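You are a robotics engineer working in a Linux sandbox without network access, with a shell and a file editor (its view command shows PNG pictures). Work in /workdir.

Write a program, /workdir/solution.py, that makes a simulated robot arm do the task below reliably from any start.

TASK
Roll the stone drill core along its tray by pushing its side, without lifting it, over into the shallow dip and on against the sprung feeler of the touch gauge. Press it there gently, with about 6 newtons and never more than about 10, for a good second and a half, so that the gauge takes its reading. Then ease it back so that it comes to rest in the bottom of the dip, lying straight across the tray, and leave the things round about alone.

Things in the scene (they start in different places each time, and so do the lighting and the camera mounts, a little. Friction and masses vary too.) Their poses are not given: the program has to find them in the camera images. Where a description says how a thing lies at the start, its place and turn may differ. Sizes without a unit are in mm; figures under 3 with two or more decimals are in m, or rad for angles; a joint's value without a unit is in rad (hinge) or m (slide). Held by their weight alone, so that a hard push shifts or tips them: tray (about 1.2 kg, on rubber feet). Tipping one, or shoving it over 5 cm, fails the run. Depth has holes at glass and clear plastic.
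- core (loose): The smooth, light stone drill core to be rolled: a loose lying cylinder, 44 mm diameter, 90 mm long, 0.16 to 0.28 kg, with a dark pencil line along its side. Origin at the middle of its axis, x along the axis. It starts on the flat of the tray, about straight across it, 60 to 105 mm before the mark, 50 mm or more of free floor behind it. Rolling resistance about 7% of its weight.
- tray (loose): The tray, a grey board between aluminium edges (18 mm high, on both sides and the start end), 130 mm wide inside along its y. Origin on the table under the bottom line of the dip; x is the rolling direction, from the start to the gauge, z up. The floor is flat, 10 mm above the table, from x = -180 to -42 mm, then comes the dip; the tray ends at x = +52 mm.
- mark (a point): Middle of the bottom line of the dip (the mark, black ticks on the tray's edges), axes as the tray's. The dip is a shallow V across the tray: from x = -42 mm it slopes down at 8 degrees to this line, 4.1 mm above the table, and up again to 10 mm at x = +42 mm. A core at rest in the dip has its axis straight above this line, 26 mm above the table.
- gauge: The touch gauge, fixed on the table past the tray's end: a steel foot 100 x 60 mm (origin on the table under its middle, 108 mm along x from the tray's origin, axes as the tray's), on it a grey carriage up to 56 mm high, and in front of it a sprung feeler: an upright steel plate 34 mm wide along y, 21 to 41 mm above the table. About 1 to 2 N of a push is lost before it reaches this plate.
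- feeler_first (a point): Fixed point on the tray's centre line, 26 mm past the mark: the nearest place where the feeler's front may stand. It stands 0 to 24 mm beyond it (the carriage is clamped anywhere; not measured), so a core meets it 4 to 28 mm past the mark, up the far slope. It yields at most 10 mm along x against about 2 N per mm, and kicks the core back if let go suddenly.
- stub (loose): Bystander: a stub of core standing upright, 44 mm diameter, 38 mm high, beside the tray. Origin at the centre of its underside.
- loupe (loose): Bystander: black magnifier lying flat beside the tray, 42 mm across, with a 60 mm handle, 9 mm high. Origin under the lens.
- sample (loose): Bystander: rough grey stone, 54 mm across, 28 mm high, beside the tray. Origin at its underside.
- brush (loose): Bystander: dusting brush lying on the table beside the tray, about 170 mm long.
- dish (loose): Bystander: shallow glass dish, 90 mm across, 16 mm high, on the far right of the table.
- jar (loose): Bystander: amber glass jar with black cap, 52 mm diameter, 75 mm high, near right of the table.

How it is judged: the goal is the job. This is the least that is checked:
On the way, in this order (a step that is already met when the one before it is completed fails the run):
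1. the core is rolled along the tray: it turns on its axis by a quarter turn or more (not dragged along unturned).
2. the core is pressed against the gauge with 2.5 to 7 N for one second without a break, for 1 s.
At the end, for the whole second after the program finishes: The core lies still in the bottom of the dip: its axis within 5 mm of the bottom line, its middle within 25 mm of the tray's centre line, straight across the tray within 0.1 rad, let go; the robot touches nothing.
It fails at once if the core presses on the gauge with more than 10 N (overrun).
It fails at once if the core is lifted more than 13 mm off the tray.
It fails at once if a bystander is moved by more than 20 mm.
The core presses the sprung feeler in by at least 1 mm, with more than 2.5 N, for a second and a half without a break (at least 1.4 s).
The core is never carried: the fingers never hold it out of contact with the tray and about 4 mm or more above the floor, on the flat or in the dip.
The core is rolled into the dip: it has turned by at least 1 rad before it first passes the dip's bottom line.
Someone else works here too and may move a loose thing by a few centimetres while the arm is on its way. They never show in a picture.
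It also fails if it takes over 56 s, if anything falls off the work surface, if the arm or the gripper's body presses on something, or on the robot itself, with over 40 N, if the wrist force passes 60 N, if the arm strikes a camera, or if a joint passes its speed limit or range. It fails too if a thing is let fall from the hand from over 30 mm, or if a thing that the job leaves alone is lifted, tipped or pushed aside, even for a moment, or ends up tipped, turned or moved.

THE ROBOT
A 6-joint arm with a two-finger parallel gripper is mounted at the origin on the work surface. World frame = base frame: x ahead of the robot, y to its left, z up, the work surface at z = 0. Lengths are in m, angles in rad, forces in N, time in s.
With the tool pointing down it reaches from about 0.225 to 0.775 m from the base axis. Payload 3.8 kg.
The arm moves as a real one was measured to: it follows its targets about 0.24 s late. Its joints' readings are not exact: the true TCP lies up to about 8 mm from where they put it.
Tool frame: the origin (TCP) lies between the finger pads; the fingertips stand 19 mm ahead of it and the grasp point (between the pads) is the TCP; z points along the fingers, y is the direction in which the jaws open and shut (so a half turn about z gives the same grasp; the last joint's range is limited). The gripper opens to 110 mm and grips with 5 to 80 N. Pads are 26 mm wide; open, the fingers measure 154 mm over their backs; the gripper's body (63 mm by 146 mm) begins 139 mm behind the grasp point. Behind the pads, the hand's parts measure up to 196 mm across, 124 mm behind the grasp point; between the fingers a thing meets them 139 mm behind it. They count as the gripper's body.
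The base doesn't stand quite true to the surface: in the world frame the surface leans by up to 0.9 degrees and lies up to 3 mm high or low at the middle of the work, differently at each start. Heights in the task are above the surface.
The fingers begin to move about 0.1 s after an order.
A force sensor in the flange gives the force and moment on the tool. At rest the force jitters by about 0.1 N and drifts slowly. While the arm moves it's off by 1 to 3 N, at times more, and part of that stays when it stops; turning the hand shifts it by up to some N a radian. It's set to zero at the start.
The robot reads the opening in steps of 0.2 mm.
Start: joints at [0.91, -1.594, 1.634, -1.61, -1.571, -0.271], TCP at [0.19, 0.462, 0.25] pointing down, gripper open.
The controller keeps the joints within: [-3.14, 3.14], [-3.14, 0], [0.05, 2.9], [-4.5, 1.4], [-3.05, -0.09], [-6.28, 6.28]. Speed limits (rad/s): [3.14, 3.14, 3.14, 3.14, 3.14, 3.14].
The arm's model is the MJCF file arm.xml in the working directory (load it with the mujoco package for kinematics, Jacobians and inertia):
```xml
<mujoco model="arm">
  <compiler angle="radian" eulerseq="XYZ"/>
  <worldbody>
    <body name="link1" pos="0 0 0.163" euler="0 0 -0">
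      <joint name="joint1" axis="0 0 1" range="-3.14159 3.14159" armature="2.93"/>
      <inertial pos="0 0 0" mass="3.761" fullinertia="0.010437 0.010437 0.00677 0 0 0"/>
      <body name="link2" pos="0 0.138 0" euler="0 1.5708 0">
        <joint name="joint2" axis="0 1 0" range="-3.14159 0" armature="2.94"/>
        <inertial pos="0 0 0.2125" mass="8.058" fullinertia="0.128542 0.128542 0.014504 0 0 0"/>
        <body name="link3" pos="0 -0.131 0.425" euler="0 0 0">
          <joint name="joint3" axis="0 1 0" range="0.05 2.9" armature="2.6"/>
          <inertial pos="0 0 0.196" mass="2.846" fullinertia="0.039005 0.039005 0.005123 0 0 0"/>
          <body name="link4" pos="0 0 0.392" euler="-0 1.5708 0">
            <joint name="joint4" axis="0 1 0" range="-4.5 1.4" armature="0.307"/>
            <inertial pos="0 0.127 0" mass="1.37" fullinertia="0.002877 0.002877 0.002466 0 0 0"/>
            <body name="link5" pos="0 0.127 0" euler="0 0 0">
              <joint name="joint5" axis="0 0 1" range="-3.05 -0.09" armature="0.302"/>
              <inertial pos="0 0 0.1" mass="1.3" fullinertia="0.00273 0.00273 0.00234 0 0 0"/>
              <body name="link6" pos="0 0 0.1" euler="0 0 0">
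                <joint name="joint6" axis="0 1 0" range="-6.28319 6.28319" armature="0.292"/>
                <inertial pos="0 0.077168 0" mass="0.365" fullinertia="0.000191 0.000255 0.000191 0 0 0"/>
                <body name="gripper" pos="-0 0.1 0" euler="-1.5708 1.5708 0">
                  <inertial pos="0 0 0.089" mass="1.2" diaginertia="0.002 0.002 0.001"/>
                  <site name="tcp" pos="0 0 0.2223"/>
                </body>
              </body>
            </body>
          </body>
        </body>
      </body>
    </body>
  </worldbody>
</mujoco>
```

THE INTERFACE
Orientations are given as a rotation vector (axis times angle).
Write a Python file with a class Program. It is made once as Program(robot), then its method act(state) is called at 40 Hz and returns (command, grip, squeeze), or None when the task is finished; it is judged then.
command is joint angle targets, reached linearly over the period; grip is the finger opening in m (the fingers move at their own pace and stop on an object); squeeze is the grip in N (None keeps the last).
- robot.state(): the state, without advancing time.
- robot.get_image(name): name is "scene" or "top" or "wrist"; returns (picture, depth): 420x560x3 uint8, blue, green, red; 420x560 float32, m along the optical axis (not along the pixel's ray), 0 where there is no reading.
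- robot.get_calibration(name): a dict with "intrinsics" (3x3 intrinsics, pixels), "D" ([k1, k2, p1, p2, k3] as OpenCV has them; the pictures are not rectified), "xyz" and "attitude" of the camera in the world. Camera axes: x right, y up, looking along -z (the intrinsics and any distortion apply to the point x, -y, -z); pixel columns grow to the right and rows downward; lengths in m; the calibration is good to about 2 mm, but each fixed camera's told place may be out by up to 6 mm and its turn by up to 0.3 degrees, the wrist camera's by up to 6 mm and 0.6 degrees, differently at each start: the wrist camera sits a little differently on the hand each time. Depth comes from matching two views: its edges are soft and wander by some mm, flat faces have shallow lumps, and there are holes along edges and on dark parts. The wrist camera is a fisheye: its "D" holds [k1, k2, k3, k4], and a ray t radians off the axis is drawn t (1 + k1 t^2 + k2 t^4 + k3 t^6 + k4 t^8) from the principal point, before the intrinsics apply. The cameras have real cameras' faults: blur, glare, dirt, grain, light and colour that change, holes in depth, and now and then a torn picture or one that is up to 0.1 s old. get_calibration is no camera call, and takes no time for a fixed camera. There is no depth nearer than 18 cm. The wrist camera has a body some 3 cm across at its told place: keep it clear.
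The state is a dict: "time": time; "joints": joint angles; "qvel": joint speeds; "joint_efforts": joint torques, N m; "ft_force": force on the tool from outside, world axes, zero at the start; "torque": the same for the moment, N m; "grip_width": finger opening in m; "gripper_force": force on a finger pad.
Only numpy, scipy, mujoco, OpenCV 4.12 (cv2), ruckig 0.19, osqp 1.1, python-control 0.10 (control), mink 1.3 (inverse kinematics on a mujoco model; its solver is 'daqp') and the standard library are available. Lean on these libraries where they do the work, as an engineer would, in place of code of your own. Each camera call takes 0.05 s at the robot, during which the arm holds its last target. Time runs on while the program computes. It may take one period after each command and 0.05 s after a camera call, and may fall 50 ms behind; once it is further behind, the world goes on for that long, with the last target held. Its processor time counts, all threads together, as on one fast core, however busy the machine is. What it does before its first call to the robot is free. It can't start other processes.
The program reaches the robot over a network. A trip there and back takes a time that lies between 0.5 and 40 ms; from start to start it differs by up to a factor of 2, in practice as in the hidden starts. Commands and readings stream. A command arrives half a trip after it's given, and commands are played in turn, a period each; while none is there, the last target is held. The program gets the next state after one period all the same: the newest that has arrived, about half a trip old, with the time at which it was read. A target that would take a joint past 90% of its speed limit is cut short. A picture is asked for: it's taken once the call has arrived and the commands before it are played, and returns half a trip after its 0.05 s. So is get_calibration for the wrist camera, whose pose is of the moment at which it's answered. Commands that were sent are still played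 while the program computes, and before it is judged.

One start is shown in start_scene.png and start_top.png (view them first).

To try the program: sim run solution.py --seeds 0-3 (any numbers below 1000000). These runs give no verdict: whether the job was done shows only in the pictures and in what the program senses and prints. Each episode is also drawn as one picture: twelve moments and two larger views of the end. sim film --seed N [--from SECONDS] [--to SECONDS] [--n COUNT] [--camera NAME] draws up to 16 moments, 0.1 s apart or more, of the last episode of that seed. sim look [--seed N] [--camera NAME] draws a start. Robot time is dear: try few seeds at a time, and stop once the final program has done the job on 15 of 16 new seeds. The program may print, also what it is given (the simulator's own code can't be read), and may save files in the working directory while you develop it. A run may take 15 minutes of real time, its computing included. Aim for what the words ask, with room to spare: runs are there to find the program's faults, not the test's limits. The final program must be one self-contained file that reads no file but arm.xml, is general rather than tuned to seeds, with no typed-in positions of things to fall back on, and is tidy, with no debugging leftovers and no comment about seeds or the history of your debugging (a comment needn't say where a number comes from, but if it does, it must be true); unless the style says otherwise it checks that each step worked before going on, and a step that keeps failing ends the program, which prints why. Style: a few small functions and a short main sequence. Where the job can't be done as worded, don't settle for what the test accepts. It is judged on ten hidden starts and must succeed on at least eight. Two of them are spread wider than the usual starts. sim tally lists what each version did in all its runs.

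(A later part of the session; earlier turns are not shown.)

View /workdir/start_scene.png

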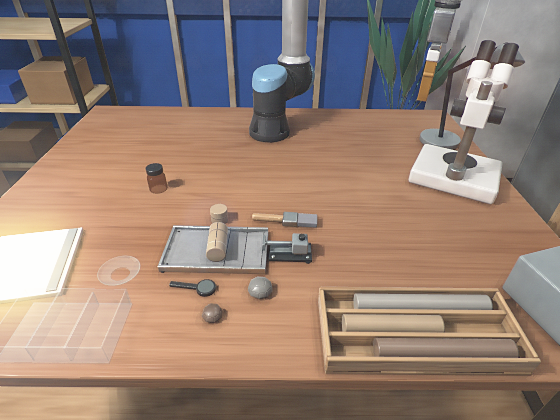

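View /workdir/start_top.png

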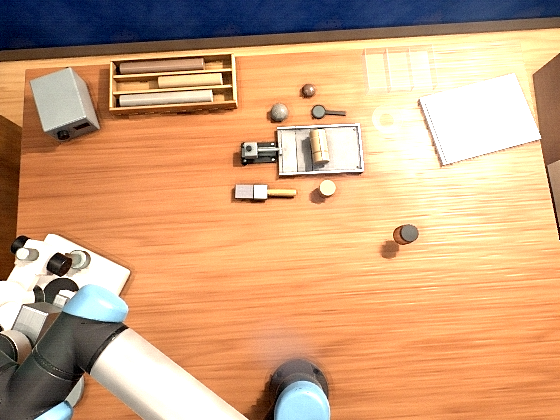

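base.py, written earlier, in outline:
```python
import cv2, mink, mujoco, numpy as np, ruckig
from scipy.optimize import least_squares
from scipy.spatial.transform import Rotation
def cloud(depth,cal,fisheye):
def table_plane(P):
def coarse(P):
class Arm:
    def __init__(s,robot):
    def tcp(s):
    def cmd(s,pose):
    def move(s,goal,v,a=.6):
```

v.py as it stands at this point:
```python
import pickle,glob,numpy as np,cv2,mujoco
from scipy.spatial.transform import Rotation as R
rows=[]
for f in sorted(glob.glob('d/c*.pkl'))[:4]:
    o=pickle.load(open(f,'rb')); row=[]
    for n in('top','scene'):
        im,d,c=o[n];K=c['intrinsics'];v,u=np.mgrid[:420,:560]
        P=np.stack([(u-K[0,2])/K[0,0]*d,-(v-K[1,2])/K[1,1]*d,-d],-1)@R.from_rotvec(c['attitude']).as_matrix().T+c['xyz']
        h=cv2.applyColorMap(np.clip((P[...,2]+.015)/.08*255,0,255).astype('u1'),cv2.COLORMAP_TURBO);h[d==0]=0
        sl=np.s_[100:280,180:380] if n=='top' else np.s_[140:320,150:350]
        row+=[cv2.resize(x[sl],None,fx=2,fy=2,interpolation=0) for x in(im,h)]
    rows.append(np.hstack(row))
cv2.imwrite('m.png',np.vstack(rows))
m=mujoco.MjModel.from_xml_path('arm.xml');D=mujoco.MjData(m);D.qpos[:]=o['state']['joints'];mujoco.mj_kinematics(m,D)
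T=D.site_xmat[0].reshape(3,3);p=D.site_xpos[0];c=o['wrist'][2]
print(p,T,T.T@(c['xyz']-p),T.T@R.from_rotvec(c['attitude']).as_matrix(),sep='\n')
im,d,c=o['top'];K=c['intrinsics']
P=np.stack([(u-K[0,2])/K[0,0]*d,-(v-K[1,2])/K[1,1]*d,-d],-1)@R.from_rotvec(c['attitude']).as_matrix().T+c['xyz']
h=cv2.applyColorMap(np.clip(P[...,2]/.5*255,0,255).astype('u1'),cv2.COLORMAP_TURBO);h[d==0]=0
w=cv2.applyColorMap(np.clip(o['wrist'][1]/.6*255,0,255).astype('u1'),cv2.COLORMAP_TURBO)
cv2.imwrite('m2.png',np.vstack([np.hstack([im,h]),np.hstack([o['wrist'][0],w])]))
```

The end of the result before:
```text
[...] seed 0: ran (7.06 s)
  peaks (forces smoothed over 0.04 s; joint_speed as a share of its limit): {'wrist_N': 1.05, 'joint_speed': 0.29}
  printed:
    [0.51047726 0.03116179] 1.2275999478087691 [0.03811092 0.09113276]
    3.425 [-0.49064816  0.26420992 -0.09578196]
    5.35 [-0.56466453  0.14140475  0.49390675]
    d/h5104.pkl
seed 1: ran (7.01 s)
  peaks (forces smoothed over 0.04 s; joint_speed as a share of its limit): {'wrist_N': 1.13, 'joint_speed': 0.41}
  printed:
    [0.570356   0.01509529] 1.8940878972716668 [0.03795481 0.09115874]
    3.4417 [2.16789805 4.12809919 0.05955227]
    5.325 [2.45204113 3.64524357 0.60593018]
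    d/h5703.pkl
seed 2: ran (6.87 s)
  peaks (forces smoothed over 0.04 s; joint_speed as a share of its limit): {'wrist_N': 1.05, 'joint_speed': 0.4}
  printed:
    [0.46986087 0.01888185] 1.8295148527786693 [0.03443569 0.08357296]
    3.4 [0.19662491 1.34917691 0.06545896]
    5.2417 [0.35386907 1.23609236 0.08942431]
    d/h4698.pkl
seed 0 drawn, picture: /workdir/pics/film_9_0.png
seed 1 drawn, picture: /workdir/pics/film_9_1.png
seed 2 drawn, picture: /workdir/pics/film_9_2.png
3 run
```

```bash
cd /workdir; cat > v.py <<'E'
from base import *
import pickle,glob
rows=[];r2=[]
def ortho(P,val,lo,hi,res):
    sh=((np.array(hi)-lo)/res).astype(int);g=np.zeros((*sh,3),'u1');ij=((P-lo)/res).astype(int);k=((ij>=0)&(ij<sh)).all(1)
    g[tuple(ij[k].T)]=cv2.applyColorMap(np.clip(val[k]*255,0,255).astype('u1')[:,None],cv2.COLORMAP_TURBO)[:,0];return cv2.dilate(g,np.ones((2,2)))
for f in sorted(glob.glob('d/h*.pkl')):
    O=pickle.load(open(f,'rb'));row=[]
    for o in O[1:]:
        im,d,c=o['wrist'];P=cloud(d,c,True);T=o['tcp'];Q=(P-T[:3,3])@T[:3,:3]
        k=np.hypot(Q[:,0]+.06,Q[:,1])<.25;pl=table_plane(P[k]);h=P[:,2]-P[:,:2]@pl[:2]-pl[2];print(pl,pl@np.r_[T[:2,3],1],o['state']['grip_width'])
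        row+=[im,ortho(Q[:,:2],(h+.005)/.065,[-.32,-.14],[.1005,.14],.001)[:420]]
    rows.append(np.hstack(row))
    k=(abs(Q[:,0])<.03)&(abs(Q[:,1])<.06)&(Q[:,2]<.035);F=Q[k]
    r2.append(np.hstack([cv2.resize(im[170:320,200:360],None,fx=2.6667,fy=2.6667)[:400],ortho(F[:,[2,1]],(F[:,0]+.02)/.04,[-.04,-.06],[.0401,.06],.0002),ortho(F[:,[2,0]],abs(F[:,1])/.06,[-.04,-.03],[.0401,.03],.0002)]))
cv2.imwrite('m.png',np.vstack(rows));cv2.imwrite('m2.png',np.vstack(r2))
E
python v.py
```

View /workdir/m.png

View /workdir/m2.png

View /workdir/pics/film_9_0.png

```text
[ 0.00877583  0.00905891 -0.00238773] 0.0014185767613143505 0.039894000000000006
[ 0.00897216  0.00907303 -0.00252263] 0.0015598760879912158 0.039894000000000006
[-0.00692215  0.00715902  0.00979843] 0.006157703576337484 0.039894000000000006
[-0.00696468  0.00714345  0.01017993] 0.006641099254682132 0.039894000000000006
[-0.01104361 -0.00678115  0.00923233] 0.0030503860431586793 0.039894000000000006
[-0.01107095 -0.00626547  0.00955616] 0.0032611530664306415 0.039894000000000006
```

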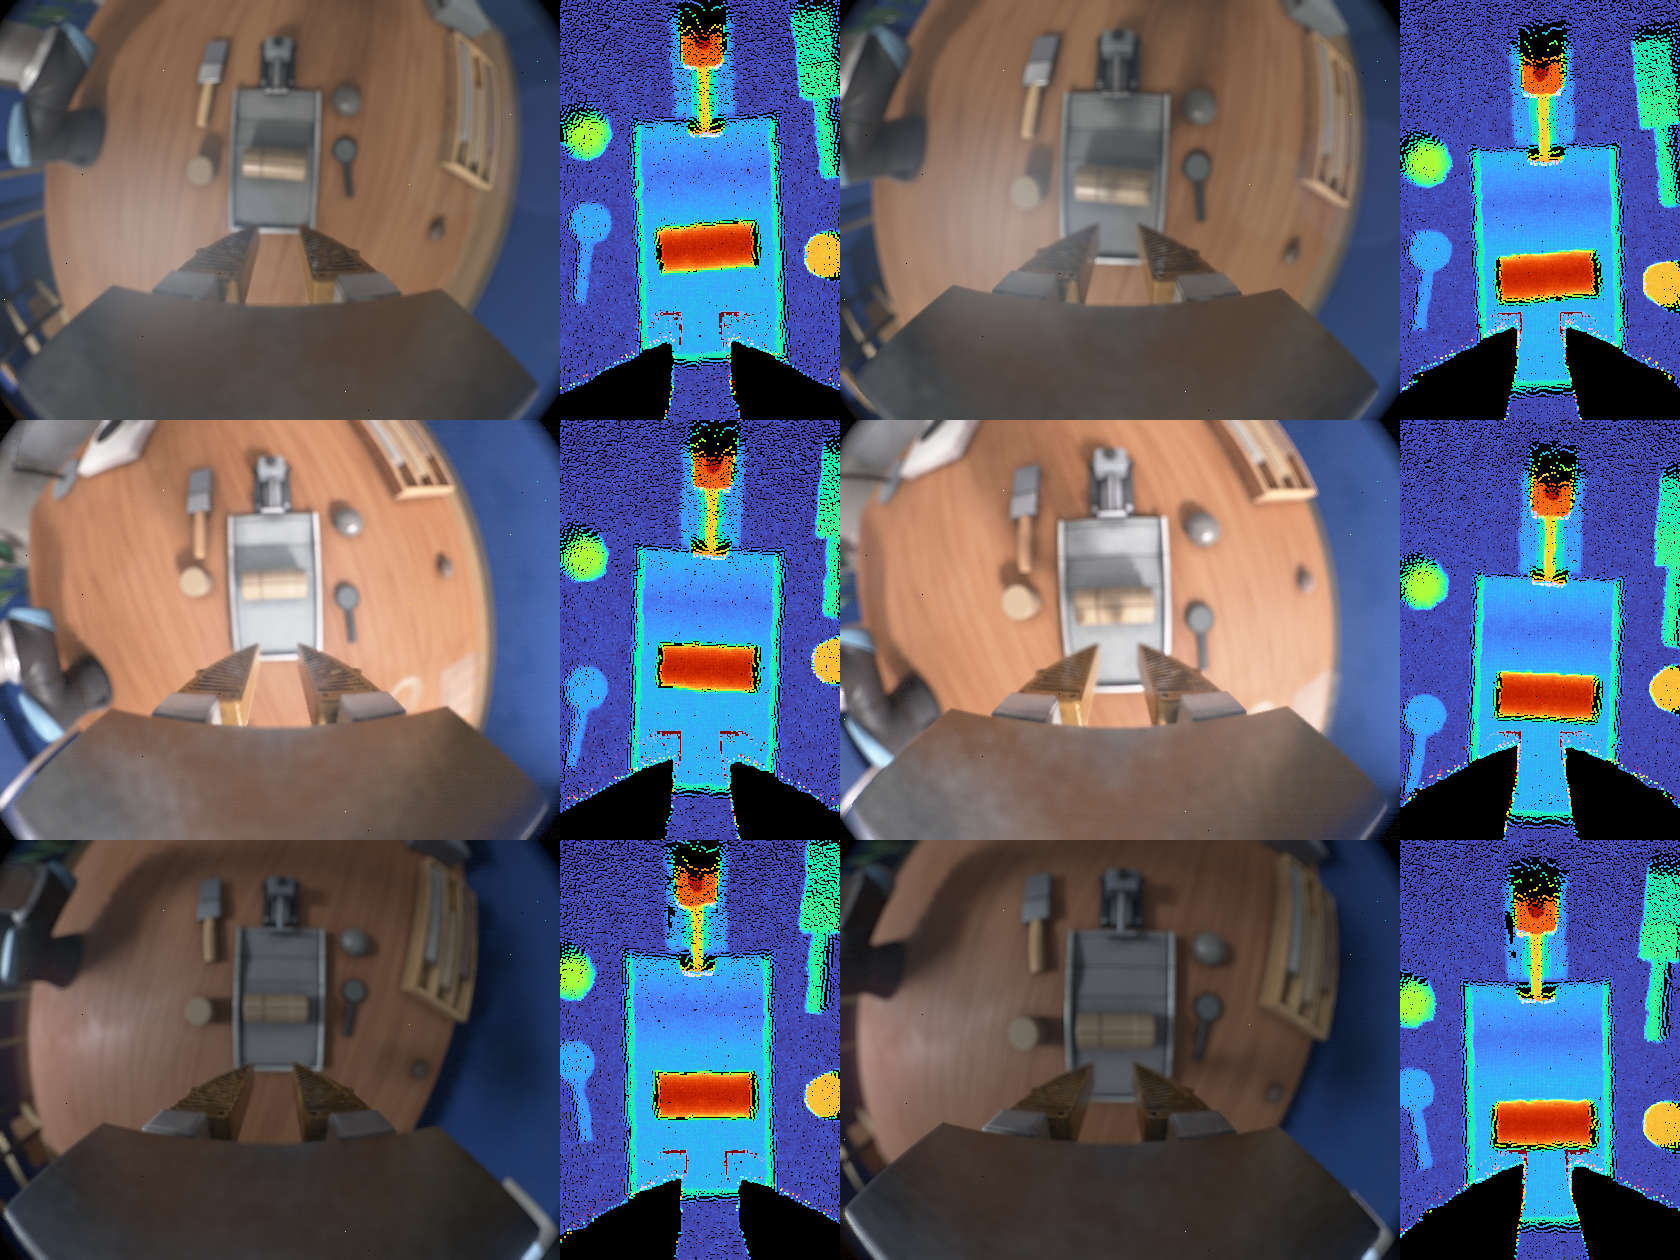

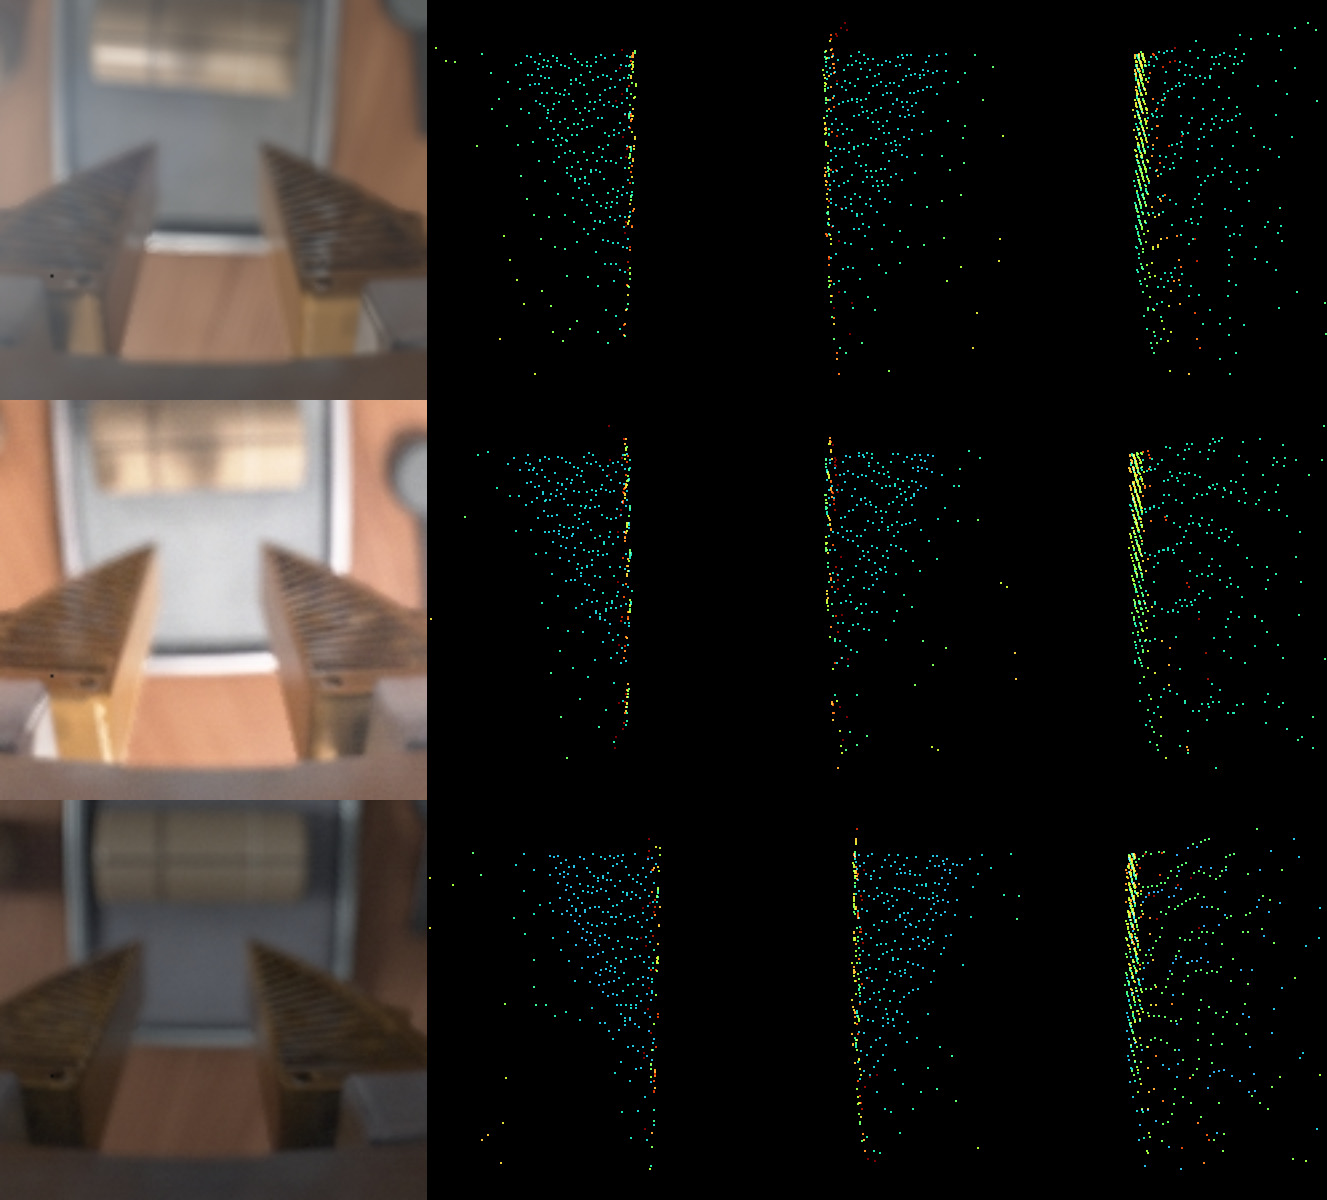

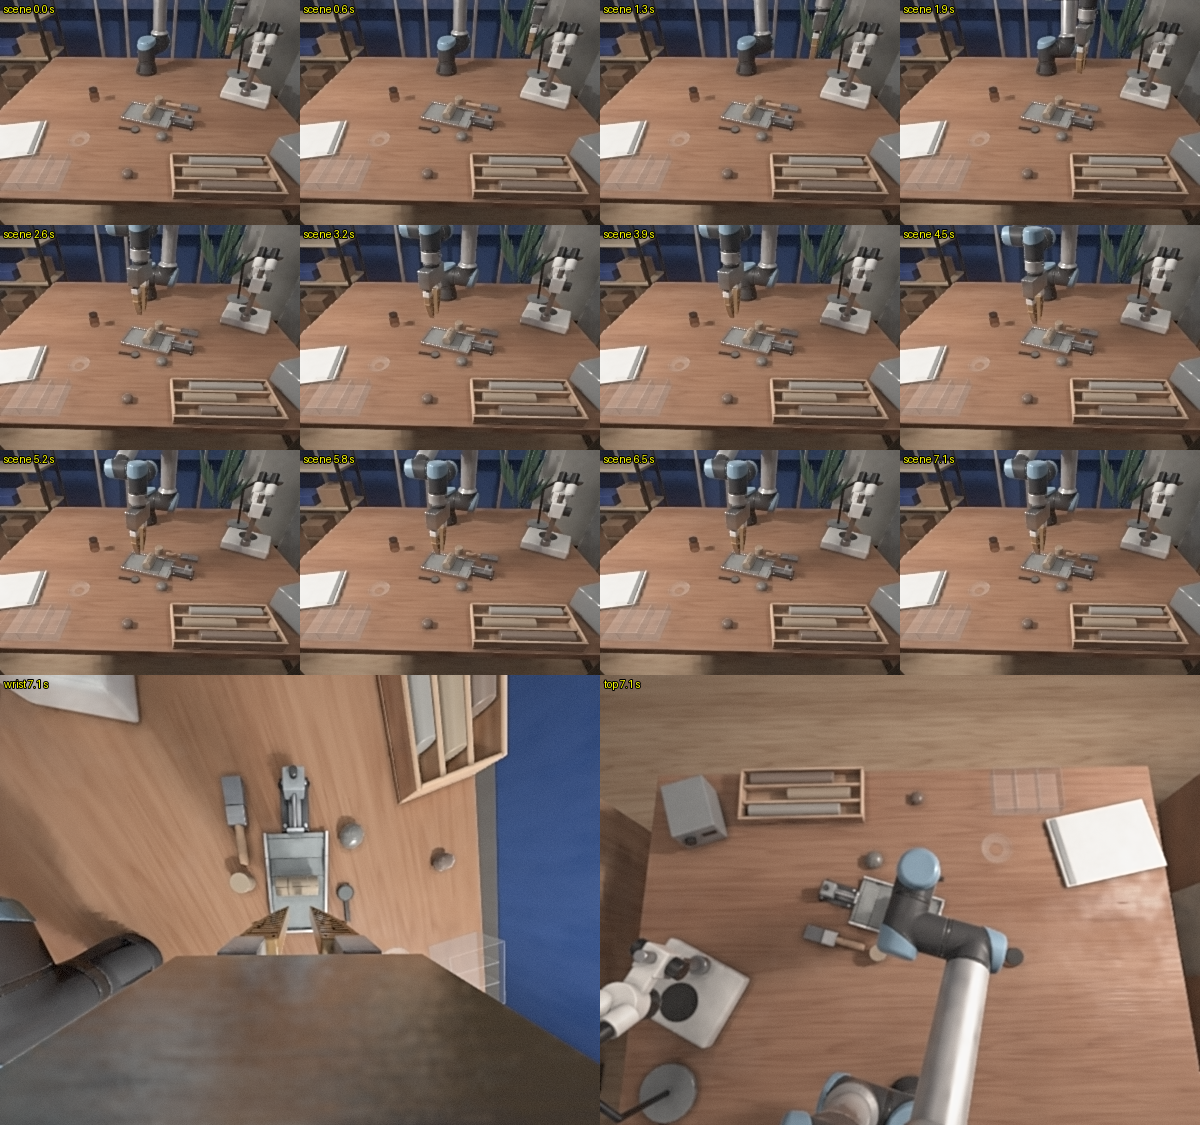

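```bash
cd /workdir; cat > solution.py <<'E'
"""Roll a drill core into the dip of its tray, press it on the gauge and ease it back.

The hand points down and pushes with the edges of its half-open fingers: two contacts keep
the core straight. A hand pose is (x, y, z, heading of the push). Units: m, rad, N, s.
"""
from collections import namedtuple

import cv2
import mink
import mujoco
import numpy as np
import ruckig
from scipy.optimize import least_squares
from scipy.spatial.transform import Rotation
from scipy.special import expit

DT = 0.025
SETTLE = 0.5                     # for the lagging arm to reach its target
RADIUS, LENGTH = 0.022, 0.090    # of the core
OPENING, SQUEEZE = 0.045, 20.0
REACH = RADIUS + 0.010           # from the TCP to the axis of a core that touches the fingers
LOOK_Z, PUSH_Z = 0.110, 0.038    # TCP above the table
FEELER_LAST = 0.050
TOUCH_N, PRESS_N, LIMIT_N = 3.0, 6.2, 8.5
HOLD = 2.2
TRIES = 3

Core = namedtuple("Core", "x y skew")    # in the tray's frame


class Failed(Exception):
    """A step did not work."""


# ---------------------------------------------------------------- seeing

class Frame(namedtuple("Frame", "x y yaw table")):
    """A frame on the table; table holds (a, b, c) of the plane z = a x + b y + c."""

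    def local(self, points):
        flat = Rotation.from_euler("z", -self.yaw).apply(points - [self.x, self.y, 0])
        return flat[:, 0], flat[:, 1], heights(points, self.table)

    def pose(self, x, y, z):
        xy = Rotation.from_euler("z", self.yaw).apply([x, y, 0])[:2] + [self.x, self.y]
        return np.r_[xy, z + self.table @ np.r_[xy, 1], self.yaw]


def heights(points, table):
    return points[:, 2] - points[:, :2] @ table[:2] - table[2]


def get_cloud(robot, camera):
    """World points of one depth picture."""
    depth = robot.get_image(camera)[1]
    cal = robot.get_calibration(camera)
    v, u = np.nonzero(depth > 0)
    undistort = cv2.fisheye.undistortPoints if camera == "wrist" else cv2.undistortPoints
    xy = undistort(np.c_[u, v].astype(float)[:, None], cal["intrinsics"], cal["D"])[:, 0]
    rays = np.c_[xy[:, 0], -xy[:, 1], -np.ones(len(xy))]
    return Rotation.from_rotvec(cal["attitude"]).apply(rays * depth[v, u, None]) + cal["xyz"]


def fit_table(points):
    low = points[abs(points[:, 2]) < 0.04][::7]
    if len(low) < 300:
        raise Failed("the table is not in the picture")
    table = np.array([0, 0, np.median(low[:, 2])])
    for band in (0.012, 0.008, 0.005, 0.003, 0.003, 0.003):
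        near = low[abs(heights(low, table)) < band]
        table = np.linalg.lstsq(np.c_[near[:, :2], np.ones(len(near))], near[:, 2], rcond=None)[0]
    return table


def tray_height(x, y):
    """Height of the empty tray, with edges as soft as the depth's."""
    def within(half_width, start):
        return expit((half_width - abs(y)) / 0.001) * expit((x - start) / 0.001)

    floor = np.interp(abs(x), [0, 0.042], [0.0041, 0.010])
    top = 0.018 + (floor - 0.018) * within(0.065, -0.180)
    return top * within(0.071, -0.186) * expit((0.052 - x) / 0.001)


def spot_core(points):
    """Rough frame at the core with x towards the gauge, from a view of the whole table."""
    distance = np.hypot(points[:, 0], points[:, 1])
    points = points[(distance > 0.2) & (distance < 0.9) & (points[:, 0] > 0)]
    table = fit_table(points)
    tall = points[abs(heights(points, table) - 0.053) < 0.018, :2]
    cells = tuple(((tall + 1) / 0.005).astype(int).T)
    grid = np.zeros((400, 400), np.uint8)
    grid[cells] = 1
    labels = cv2.connectedComponents(grid)[1][cells]
    found = []
    for label in np.flatnonzero(np.bincount(labels) > 150):
        blob = tall[labels == label]
        variances, axes = np.linalg.eigh(np.cov(blob.T))
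        width, length = np.sqrt(12 * variances)
        if abs(width - 2 * RADIUS) > 0.02 or abs(length - LENGTH) > 0.025:
            continue
        for dx, dy in (axes[:, 0], -axes[:, 0]):
            frame = Frame(*blob.mean(0), np.arctan2(dy, dx), table)
            x, y, h = frame.local(points)
            carriage = np.sum((abs(x - 0.21) < 0.07) & (abs(y) < 0.06) & (abs(h - 0.055) < 0.02))
            around = h[(abs(abs(x) - 0.05) < 0.015) & (abs(y) < 0.04)]
            if carriage > 30 and len(around) and np.mean(around < 0.025) > 0.9:
                found.append((carriage, frame))
    if not found:
        raise Failed("no core with a gauge ahead of it is to be seen")
    return max(found, key=lambda entry: entry[0])[1]


def fit_tray(points, guess):
    """The tray's frame, from a close view and a rough frame."""
    x, y, h = guess.local(points)
    table = fit_table(points[np.hypot(x + 0.05, y) < 0.25])
    near = points[(abs(x + 0.065) < 0.17) & (abs(y) < 0.11) & (h < 0.06)]
    near = near[heights(near, table) < 0.022][::3]
    if len(near) < 1000:
        raise Failed("the tray is not in the picture")

    def misfit(pose):
        x, y, h = Frame(*pose, table).local(near)
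        return tray_height(x, y) - h

    starts = [guess.pose(dx, dy, 0)[[0, 1, 3]]
              for dx in np.linspace(-0.045, 0.045, 7) for dy in np.linspace(-0.04, 0.04, 9)]
    fit = least_squares(misfit, min(starts, key=lambda pose: abs(misfit(pose)).mean()),
                        loss="soft_l1", f_scale=0.002, x_scale=[1, 1, 10], ftol=1e-5, max_nfev=40)
    tray = Frame(*fit.x, table)
    x, y, _ = tray.local(near)
    on_floor = fit.fun[(abs(x + 0.065) < 0.11) & (abs(y) < 0.06)]
    if len(on_floor) < 500 or np.mean(abs(on_floor) < 0.003) < 0.85:
        raise Failed("the tray's shape does not fit the picture")
    return tray


def fit_core(points, tray):
    """The core in the tray, as a cylinder fitted to a close view of its top."""
    x, y, h = tray.local(points)
    inside = (x > -0.175) & (x < 0.05) & (abs(y) < 0.066) & (h > 0.034) & (h < 0.060)
    crest = inside & (h > 0.044)
    if crest.sum() < 200:
        raise Failed("the core is not to be seen in the tray")
    middle = np.percentile(y[crest], [2, 98]).mean()
    slope, start = np.polyfit(y[crest] - middle, x[crest], 1)
    top = inside & (abs(x - start - slope * (y - middle)) < 0.015) & (abs(y - middle) < 0.038)
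    x, y, h = x[top], y[top] - middle, h[top]
    fit = least_squares(lambda p: np.hypot(x - p[0] + p[1] * y, h - p[2]) - RADIUS,
                        [start, -slope, 0.03], loss="soft_l1", f_scale=0.001)
    if len(x) < 200 or np.median(abs(fit.fun)) > 0.0015:
        raise Failed("the core's shape does not fit the picture")
    return Core(fit.x[0], middle, np.arctan(fit.x[1]))


def look(robot, camera, interpret, *args):
    """Interpret a picture, and take another if it is no good."""
    for _ in range(2 * TRIES):
        try:
            return interpret(get_cloud(robot, camera), *args)
        except Failed as failure:
            reason = failure
    raise reason


# ---------------------------------------------------------------- moving

class Arm:
    """Cartesian motion. The generators yield one set of joint targets per period."""

    def __init__(self, robot):
        self.config = mink.Configuration(mujoco.MjModel.from_xml_path("arm.xml"))
        self.task = mink.FrameTask("tcp", "site", position_cost=1.0, orientation_cost=0.3)
        self.state = robot.state()
        self.config.update(self.state["joints"])
        tcp = self.config.get_transform_frame_to_world("tcp", "site").as_matrix()
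        self.pose = np.r_[tcp[:3, 3], np.arctan2(-tcp[1, 0], -tcp[0, 0])]
        self.zero = np.zeros(3)

    def force(self):
        return self.state["ft_force"] - self.zero

    def push(self):
        """Force with which the hand pushes along its heading."""
        return -self.force()[:2] @ [np.cos(self.pose[3]), np.sin(self.pose[3])]

    def target(self, pose):
        self.pose = np.array(pose)
        turn = mink.SO3.from_rpy_radians(0, np.pi, pose[3])
        self.task.set_target(mink.SE3.from_rotation_and_translation(turn, self.pose[:3]))
        for _ in range(2):
            speeds = mink.solve_ik(self.config, [self.task], DT, "daqp", damping=1e-9)
            self.config.integrate_inplace(speeds, DT)
        return self.config.q

    def wait(self, seconds):
        """Hold still; returns the mean force reading."""
        readings = []
        for _ in range(round(seconds / DT)):
            yield self.config.q
            readings.append(self.state["ft_force"])
        return np.mean(readings, axis=0)

    def tare(self):
        self.zero = yield from self.wait(0.25)

    def move(self, goal, speed, limit=np.inf):
        """Go straight to goal and settle. Past the force limit: back up and return False."""
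        plan = ruckig.InputParameter(4)
        plan.current_position, plan.target_position = list(self.pose), list(goal)
        plan.max_velocity = [speed] * 3 + [1.0]
        plan.max_acceleration = [3 * speed] * 3 + [2.0]
        plan.max_jerk = [20 * speed] * 3 + [10.0]
        plan.synchronization = ruckig.Synchronization.Phase
        path = ruckig.Trajectory(4)
        ruckig.Ruckig(4).calculate(plan, path)
        free = True
        for t in np.arange(DT, path.duration + DT, DT):
            free = np.linalg.norm(self.force()) < limit
            yield self.target(path.at_time(np.clip(t if free else t - SETTLE, 0, path.duration))[0])
            if not free:
                break
        yield from self.wait(SETTLE)
        return free


# ---------------------------------------------------------------- the steps

def get_behind(robot, arm, tray):
    """Lower the fingers behind the core, from a view taken right there; returns tray and core."""
    for _ in range(2 * TRIES):
        tray = look(robot, "wrist", fit_tray, tray)
        core = look(robot, "wrist", fit_core, tray)
        x = core.x - REACH - 0.017
        above = tray.pose(x, core.y, LOOK_Z)
        if np.linalg.norm((above - arm.pose)[:2]) < 0.004:
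            yield from arm.tare()
            if (yield from arm.move(tray.pose(x, core.y, PUSH_Z), 0.05, LIMIT_N)):
                return tray, core
        yield from arm.move(above, 0.12)
    raise Failed("the fingers cannot get down behind the core")


def roll(arm, tray, core):
    """Push the core over the brink of the dip, and follow to a little behind where it rests."""
    yield from arm.tare()
    if not (yield from arm.move(tray.pose(-REACH - 0.008, core.y, PUSH_Z), 0.025, LIMIT_N)):
        raise Failed("the core is blocked on its way to the dip")


def lean(arm, tray, core, force, seconds):
    """Creep on until the push has stayed close to force for so many seconds; returns the x reached."""
    x = tray.local(arm.pose[None, :3])[0][0]
    push, held = 0.0, 0.0
    deadline = arm.state["time"] + 15
    while held < seconds:
        push += 0.4 * (arm.push() - push)
        held = held + DT if abs(push - force) < 0.7 else 0.0
        x += 0.0006 * (PRESS_N - push) * DT
        if x > FEELER_LAST - RADIUS - REACH + 0.018 or arm.state["time"] > deadline:
            raise Failed(f"the push on the feeler does not settle at {force} N")
        yield arm.target(tray.pose(x, core.y, PUSH_Z))
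    return x


def press(arm, tray, core):
    yield from arm.tare()
    x = yield from lean(arm, tray, core, PRESS_N, HOLD)
    yield from arm.move(tray.pose(x - 0.006, core.y, PUSH_Z), 0.004)
    yield from arm.move(tray.pose(-REACH - 0.014, core.y, PUSH_Z), 0.012)


def job(robot, arm):
    spot = look(robot, "top", spot_core)
    yield from arm.move(spot.pose(-0.055, 0, LOOK_Z + 0.03), 0.3)
    tray = Frame(*spot.pose(0.08, 0, 0)[[0, 1, 3]], spot.table)
    tray, core = yield from get_behind(robot, arm, tray)
    yield from roll(arm, tray, core)
    yield from press(arm, tray, core)
    yield from arm.move(arm.pose + [0, 0, LOOK_Z - PUSH_Z, 0], 0.08)
    core = look(robot, "wrist", fit_core, look(robot, "wrist", fit_tray, tray))


class Program:
    def __init__(self, robot):
        self.arm = Arm(robot)
        self.steps = job(robot, self.arm)

    def act(self, state):
        self.arm.state = state
        try:
            return next(self.steps), OPENING, SQUEEZE
        except StopIteration:
            return None
        except Failed as failure:
            print(f"Stopped: {failure}.")
            return None
E
cat > wrap.txt <<'E'

import pickle as _pk
_L={'rows':[],'ev':[],'im':[]};_look=look;_P=Program
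def look(robot,camera,f,*a):
    t0=robot.state()['time'];r=_look(robot,camera,f,*a);t=robot.state()['time']
    print('%.1f %s'%(t,f.__name__),np.round(r[:3],4));_L['ev'].append((t,f.__name__,tuple(r)));return r
_Fi=Failed.__init__
def _fi(s,m): print('  raised',m);_Fi(s,m)
Failed.__init__=_fi
class Program(_P):
    def act(s,st):
        r=_P.act(s,st)
        _L['rows'].append(np.r_[st['time'],st['joints'],st['ft_force'],st['torque'],s.arm.pose,s.arm.zero])
        if r is None:
            e=_L['ev'][0][2];f='log/%d_%d.pkl'%(e[0]*1e3,e[2]*100);_pk.dump(_L,open(f,'wb'));print(f)
        return r
E
cat > go.sh <<'E'
mkdir -p log old; mv log/* old/ 2>/dev/null; cat ${2:-solution.py} wrap.txt > dev.py; sim run dev.py --seeds $1
E
cat > pl.py <<'E'
import pickle,glob,numpy as np,mujoco,cv2
m=mujoco.MjModel.from_xml_path('arm.xml');D=mujoco.MjData(m)
def panel(x,ys,xr,yr,w,h,xs,ysn,title):
    g=np.full((h,w,3),255,'u1');X=lambda v:(v-xr[0])/(xr[1]-xr[0])*w;Y=lambda v:h-(v-yr[0])/(yr[1]-yr[0])*h
    for v in np.arange(np.ceil(xr[0]/xs)*xs,xr[1],xs):cv2.line(g,(int(X(v)),0),(int(X(v)),h),(220,)*3);cv2.putText(g,'%g'%v,(int(X(v)),h-3),0,.35,0)
    for v in np.arange(yr[0],yr[1],ysn):cv2.line(g,(0,int(Y(v))),(w,int(Y(v))),(220 if v else 120,)*3);cv2.putText(g,'%g'%v,(0,int(Y(v))),0,.35,0)
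    for y,c in zip(ys,[(0,0,220),(0,160,0),(220,0,0),(0,0,0),(200,0,200)]):cv2.polylines(g,[np.c_[X(x),Y(y)].astype('i4')],False,c,1,cv2.LINE_AA)
    cv2.putText(g,title,(30,14),0,.45,0);cv2.rectangle(g,(0,0),(w-1,h-1),0);return g
rows=[]
for f in sorted(glob.glob('log/*.pkl')):
    L=pickle.load(open(f,'rb'));A=np.array(L['rows']);tr=[e for e in L['ev'] if e[1]=='fit_tray'][-1][2];c,s=np.cos(tr[2]),np.sin(tr[2]);R=np.array([[c,s,0],[-s,c,0],[0,0,1]])
    P=[]
    for q in A[:,1:7]:D.qpos[:]=q;mujoco.mj_kinematics(m,D);P.append(D.site_xpos[0].copy())
    P=(np.array(P)-[tr[0],tr[1],0])@R.T*1e3;k=P[:,0].argmax() if 0 else np.argmax(np.where(A[:,0]>6,P[:,0],-1e9));F=(A[:,7:10]-A[k,17:20])@R.T;w=A[:,0]>6
    rows.append(np.hstack([panel(A[:,0],[-F[:,0],F[:,1],F[:,2],P[:,0]/20+5,P[:,2]/20],(0,45),(-4,10),1100,250,2,2,f+' push red, fy green, fz blue'),panel(P[w,0],[-F[w,0],F[w,1],F[w,2]],(P[k,0]-14,P[k,0]+1),(-4,10),450,250,2,2,'F vs x')]))
for i in range(0,len(rows),6):cv2.imwrite('p%d.png'%(i//6),np.vstack(rows[i:i+6]))
E
python -c "
from solution import *
import pickle,glob,time
class R:
    def __init__(s,o):s.o=o
    def get_image(s,n):return s.o[n][:2]
    def get_calibration(s,n):return s.o[n][2]
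for f in sorted(glob.glob('d/c*.pkl')): print(look(R(pickle.load(open(f,'rb'))),'top',spot_core)[:3])
for f in sorted(glob.glob('d/h*.pkl')):
    O=pickle.load(open(f,'rb'));s=look(R(O[0]),'top',spot_core);g=Frame(*s.pose(0.08,0,0)[[0,1,3]],s.table)
    for o in O[1:]:
        t=time.process_time();T=look(R(o),'wrist',fit_tray,g);c=look(R(o),'wrist',fit_core,T);print(np.round(T[:3],4),np.round(c,4),T.pose(c.x,c.y,0)[:2]-s[:2],time.process_time()-t)
"
```

```text
(np.float64(0.5715041225450659), np.float64(0.02182848377816006), np.float64(1.7261138078384302))
(np.float64(0.4698608673268307), np.float64(0.018881852631542836), np.float64(1.8295148527786693))
(np.float64(0.5703560033621389), np.float64(0.015095294210702236), np.float64(1.8940878972716668))
(np.float64(0.5104772598344798), np.float64(0.031161785346601027), np.float64(1.2275999478087691))
(np.float64(0.576395971828511), np.float64(0.014559138480991912), np.float64(1.448474516996777))
(np.float64(0.6253582182692347), np.float64(-0.06223955182702948), np.float64(1.422742479441381))
[0.4458 0.0872 1.7901] [-0.0736 -0.0026 -0.0384] [-0.00552541 -0.00295869] 0.26804402000000005
[0.4458 0.0876 1.7935] [-0.0747 -0.0021 -0.0464] [-0.00557201 -0.00367199] 0.27133619
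[0.5242 0.0921 1.2593] [-0.0643  0.0018  0.0181] [-0.00764496  0.00024369] 0.2388868099999999
[0.5253 0.0921 1.2634] [-0.0645  0.0018  0.0148] [-6.44695290e-03 -4.32467822e-05] 0.28859067000000005
[0.5478 0.0881 1.8805] [-0.086   0.0051  0.011 ] [-0.00123482 -0.01040665] 0.24050828999999974
[0.5484 0.0884 1.88  ] [-0.0862  0.0047 -0.0004] [-0.00015742 -0.01021448] 0.28585505000000033
```

```bash
cd /workdir; sh go.sh 0-2; python pl.py
```

View /workdir/p0.png

```text
seed 0: ran (35.38 s, 0.11 s of it while the program computed)
  peaks (forces smoothed over 0.04 s; joint_speed as a share of its limit): {'wrist_N': 6.8, 'joint_speed': 0.29}
  printed:
    0.1 spot_core [0.5105 0.0312 1.2276]
    2.9 fit_tray [0.5246 0.0913 1.2623]
    3.0 fit_core [-0.0637  0.0016  0.0108]
    4.4 fit_tray [0.5251 0.092  1.2624]
    4.5 fit_core [-0.0644  0.0015  0.0049]
    33.9 fit_tray [0.5253 0.0914 1.2688]
    34.1 fit_core [ 0.      0.0017 -0.0162]
    log/510_122.pkl
seed 1: ran (28.65 s, 0.17 s of it while the program computed)
  peaks (forces smoothed over 0.04 s; joint_speed as a share of its limit): {'wrist_N': 6.91, 'joint_speed': 0.41}
  printed:
    0.1 spot_core [0.5704 0.0151 1.8941]
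    3.0 fit_tray [0.5483 0.0878 1.8811]
    3.1 fit_core [-0.0856  0.0052  0.0009]
    4.4 fit_tray [0.548  0.0883 1.882 ]
    4.5 fit_core [-0.0861  0.005  -0.0061]
      raised the push on the feeler does not settle at 6.2 N
    Stopped: the push on the feeler does not settle at 6.2 N.
    log/570_189.pkl
seed 2: ran (32.62 s, 0.16 s of it while the program computed)
  peaks (forces smoothed over 0.04 s; joint_speed as a share of its limit): {'wrist_N': 6.63, 'joint_speed': 0.4}
  printed:
    0.1 spot_core [0.4699 0.0189 1.8295]
    2.9 fit_tray [0.4457 0.0873 1.7902]
    3.0 fit_core [-0.0742 -0.0019 -0.037 ]
    4.4 fit_tray [0.4455 0.0875 1.7922]
    4.5 fit_core [-0.0748 -0.0022 -0.0502]
    31.2 fit_tray [0.4456 0.0869 1.7912]
    31.3 fit_core [-0.0002 -0.0072 -0.0094]
    log/469_182.pkl
seed 0 drawn, picture: /workdir/pics/film_12_0.png
seed 1 drawn, picture: /workdir/pics/film_12_1.png
seed 2 drawn, picture: /workdir/pics/film_12_2.png
3 run
```

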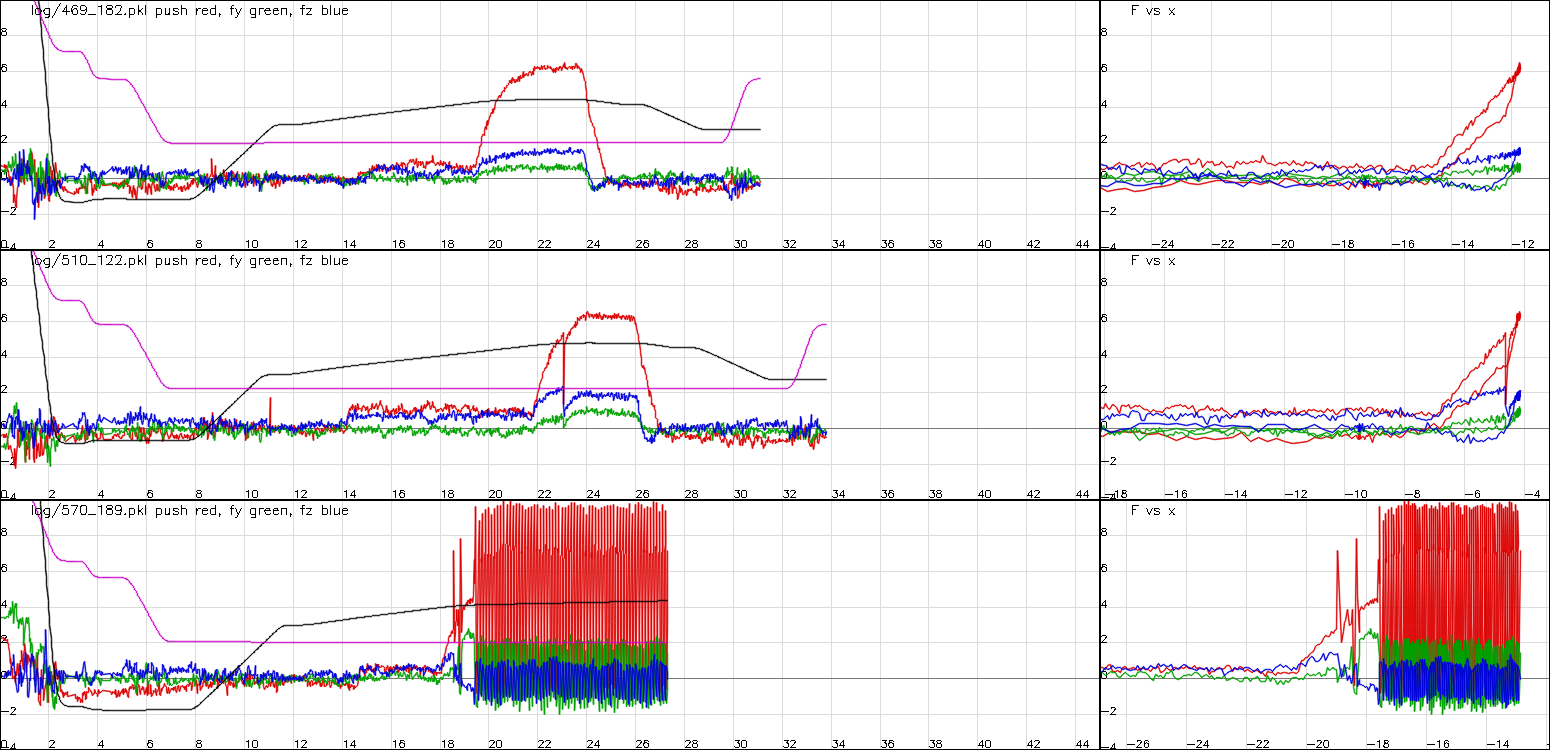

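```bash
cd /workdir; python -c "
import pickle,numpy as np
np.set_printoptions(precision=2,suppress=True,linewidth=150)
for f,ws in(('570_189',[(18,19.7),(26,26.4)]),('510_122',[(22.8,23.2),(25,25.1)]),('469_182',[(23,23.1)])):
  L=pickle.load(open('log/%s.pkl'%f,'rb'));A=np.array(L['rows']);y=A[-1,16];c,s=np.cos(y),np.sin(y);R=np.array([[c,s,0],[-s,c,0],[0,0,1]])
  z=A[(A[:,0]>12)&(A[:,0]<13),7:13].mean(0);print(f,[e[2][3] for e in L['ev'] if e[1]=='fit_tray'][-1])
  for a,b in ws:
    B=A[(A[:,0]>a)&(A[:,0]<b)];print(np.c_[B[:,0],(B[:,7:10]-z[:3])@R.T,(B[:,10:13]-z[3:])@R.T*10])
"; sim film --seed 1 --from 7.5 --to 27 --n 12 --camera wrist
```

```text
570_189 [-0.01 -0.01  0.01]
[[18.02 -0.45  0.07  0.46 -0.01  2.63 -0.03]
 [18.04 -0.4   0.06  0.39  0.02  2.61  0.06]
 [18.07 -0.52 -0.03  0.63  0.14  3.12  0.04]
 [18.09 -1.1   0.01  0.68  0.4   3.6   0.1 ]
 [18.12 -1.15 -0.04  0.63  0.53  4.03  0.12]
 [18.14 -1.29  0.17  0.52  0.58  4.3   0.09]
 [18.17 -1.28  0.27  0.81  0.74  4.79  0.14]
 [18.19 -1.48  0.19  0.96  0.83  5.13  0.14]
 [18.22 -1.55  0.18  1.08  0.92  5.52  0.09]
 [18.24 -1.63  0.22  1.03  1.    5.95  0.11]
 [18.27 -1.88  0.2   0.84  1.05  6.23  0.2 ]
 [18.29 -2.04  0.29  0.79  1.09  6.59  0.2 ]
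 [18.32 -2.04  0.33  0.87  1.13  6.96  0.17]
 [18.34 -2.11  0.13  1.02  1.2   7.33  0.19]
 [18.37 -2.38  0.24  1.24  1.33  7.7   0.26]
 [18.39 -2.52  0.2   0.85  1.32  8.05  0.14]
 [18.42 -2.46  0.6   1.09  1.35  8.35  0.18]
 [18.44 -2.44  0.46  1.3   1.38  8.7   0.15]
 [18.47 -2.77  0.58  1.34  1.48  8.94  0.24]
 [18.49 -2.64  0.64  1.21  1.56  9.35  0.27]
 [18.52 -2.83  0.52  1.23  1.6   9.57  0.18]
 [18.54 -2.88  0.53  1.23  1.66  9.92  0.2 ]
 [18.57 -7.3  -0.23  1.28 -1.26 15.46 -0.02]
 [18.59 -2.13  0.56 -0.06  1.73  8.28  0.18]
 [18.62 -2.73  0.09  0.33  1.29  9.88  0.29]
 [18.64 -3.25  0.33  0.65  1.52 10.62  0.34]
 [18.67 -3.35  0.54  0.42  1.96 10.89  0.38]
 [18.69 -3.97  0.64 -0.22  2.56 12.02  0.42]
 [18.72 -3.1   0.51  0.05  1.78 10.63  0.31]
 [18.74 -3.22  1.79 -0.4   4.64 11.72  0.6 ]
 [18.77 -3.98  0.87 -0.17  3.25 13.35  0.52]
 [18.79 -0.57 -0.43  0.22 -0.25  4.59  0.36]
 [18.82  0.28 -0.76  0.56 -1.65  0.62  0.03]
 [18.84 -7.96 -0.89  0.7  -1.93 17.47 -0.02]
 [18.87 -4.74  0.06 -0.56 -2.11 21.31 -2.  ]
 [18.89 -2.67  1.35 -0.21  3.78 10.28  0.5 ]
 [18.92 -3.89  2.2  -0.47  5.74 13.36  0.45]
 [18.94 -4.12  2.27 -0.45  6.   13.82  0.59]
 [18.97 -4.05  2.24 -0.53  5.99 13.97  0.66]
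 [18.99 -3.97  2.18 -0.55  6.2  14.07  0.63]
 [19.02 -4.11  2.35 -0.58  6.22 14.25  0.6 ]
 [19.04 -4.28  2.45 -0.63  6.22 14.49  0.73]
 [19.07 -4.28  2.49 -0.59  6.39 14.75  0.64]
 [19.09 -4.37  2.46 -0.62  6.47 14.9   0.68]
 [19.12 -4.22  2.64 -0.79  6.47 15.1   0.65]
 [19.14 -4.5   2.48 -0.51  6.55 15.18  0.64]
 [19.17 -4.5   2.8  -0.43  6.7  15.39  0.56]
 [19.19 -4.32  2.54 -0.53  6.7  15.5   0.65]
 [19.22 -4.54  2.48 -0.45  6.8  15.62  0.72]
 [19.24 -4.3   2.27 -0.46  6.87 15.88  0.66]
 [19.27 -4.62  2.56 -0.61  6.86 15.92  0.68]
 [19.29 -4.46  2.24 -0.87  6.87 16.11  0.7 ]
 [19.32 -4.61  2.28 -0.62  6.95 16.28  0.68]
 [19.34 -4.39  2.54 -0.8   6.91 16.37  0.69]
 [19.37 -4.77  2.51 -0.7   7.05 16.54  0.75]
 [19.39 -6.77  1.96 -1.61  2.45 29.3  -2.14]
 [19.42 -5.46  1.22 -1.24  0.29 26.08 -2.36]
 [19.44 -8.98 -0.12  0.33 -0.14 19.98  0.2 ]
 [19.47 -9.77 -0.76  0.72 -2.18 20.86  0.06]
 [19.49  0.74 -1.53  0.82 -2.17  1.54  0.35]
 [19.52  0.3  -1.61  0.74 -2.98  2.52  0.23]
 [19.54 -2.82 -0.57  0.38 -0.01 10.43  0.7 ]
 [19.57 -6.73  1.34 -0.24  4.27 20.58  0.79]
 [19.59 -6.88  2.03 -1.39  1.65 30.2  -2.25]
 [19.62 -8.99  0.17  0.63 -0.11 20.56  0.13]
 [19.64  0.61 -0.89  0.99 -1.96  1.88  0.31]
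 [19.67 -2.39 -0.4   0.53  0.27 10.85  0.67]
 [19.69 -6.85  1.82  0.07  4.4  21.04  0.7 ]]
[[26.02  0.5  -1.44  0.67 -2.05  3.61  0.55]
 [26.04 -3.5  -0.69  0.55  0.71 13.08  0.78]
 [26.07 -7.5   1.29 -0.24  4.95 22.98  0.94]
 [26.09 -7.67  1.81 -1.38  1.92 33.06 -2.39]
 [26.12 -9.97 -0.02  0.26 -0.29 22.61  0.11]
 [26.14  0.1  -1.34  0.24 -1.97  3.57  0.53]
 [26.17 -3.05 -0.46  0.39  0.72 13.07  0.85]
 [26.19 -7.13  1.64 -0.51  4.89 22.98  0.82]
 [26.22 -7.28  1.92 -1.52  1.86 32.97 -2.33]
 [26.24 -9.84 -0.32  0.24 -0.39 22.58  0.26]
 [26.27  0.23 -1.67  0.46 -2.02  3.6   0.51]
 [26.29 -3.32 -0.74  0.36  0.66 13.11  0.8 ]
 [26.32 -7.31  1.12 -0.3   4.92 22.94  0.98]
 [26.34 -7.23  1.7  -1.42  1.76 33.02 -2.29]
 [26.37 -9.63 -0.11  0.44 -0.26 22.61  0.17]
 [26.39  0.47 -1.34  0.41 -2.08  3.66  0.52]]
510_122 [-0.01  0.01  0.01]
[[22.81 -5.18  0.77  2.04  2.47 16.49  0.73]
 [22.83 -4.92  0.51  2.19  2.48 16.73  0.8 ]
 [22.86 -4.97  0.46  1.94  2.49 16.82  0.7 ]
 [22.88 -5.11  0.61  1.93  2.52 16.88  0.81]
 [22.91 -5.09  0.8   2.06  2.48 17.06  0.77]
 [22.93 -5.11  0.75  2.05  2.54 17.21  0.78]
 [22.96 -5.21  0.95  2.01  2.48 17.4   0.8 ]
 [22.98 -5.41  0.63  2.07  2.56 17.56  0.8 ]
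 [23.01 -5.31  0.79  2.23  2.6  17.65  0.78]
 [23.03 -5.53  0.73  2.18  2.64 17.83  0.96]
 [23.06 -1.52  0.17  1.17  1.6   6.63  0.73]
 [23.08 -4.58  0.33  0.54  1.46 15.05  0.95]
 [23.11 -4.83  0.33  0.82  1.6  15.57  0.89]
 [23.13 -5.01  0.28  0.98  1.85 16.11  0.98]
 [23.16 -5.14  0.64  1.11  1.99 16.47  0.95]
 [23.18 -5.28  0.7   1.02  2.12 16.68  1.02]]
[[25.01 -6.46  1.24  1.87  3.95 20.58  1.18]
 [25.03 -6.28  1.01  1.8   3.84 20.54  1.2 ]
 [25.06 -6.53  0.92  1.86  3.8  20.63  1.2 ]
 [25.08 -6.38  1.11  1.56  3.79 20.59  1.21]]
469_182 [ 0.01  0.01 -0.  ]
[[23.01 -6.12  0.6   1.43  2.44 20.51  1.09]
 [23.03 -6.25  0.48  1.47  2.44 20.56  1.12]
 [23.06 -6.3   0.72  1.57  2.5  20.53  1.07]
 [23.08 -6.12  0.47  1.33  2.5  20.5   1.05]]
picture: /workdir/pics/part_0_1.png
```

View /workdir/pics/part_0_1.png

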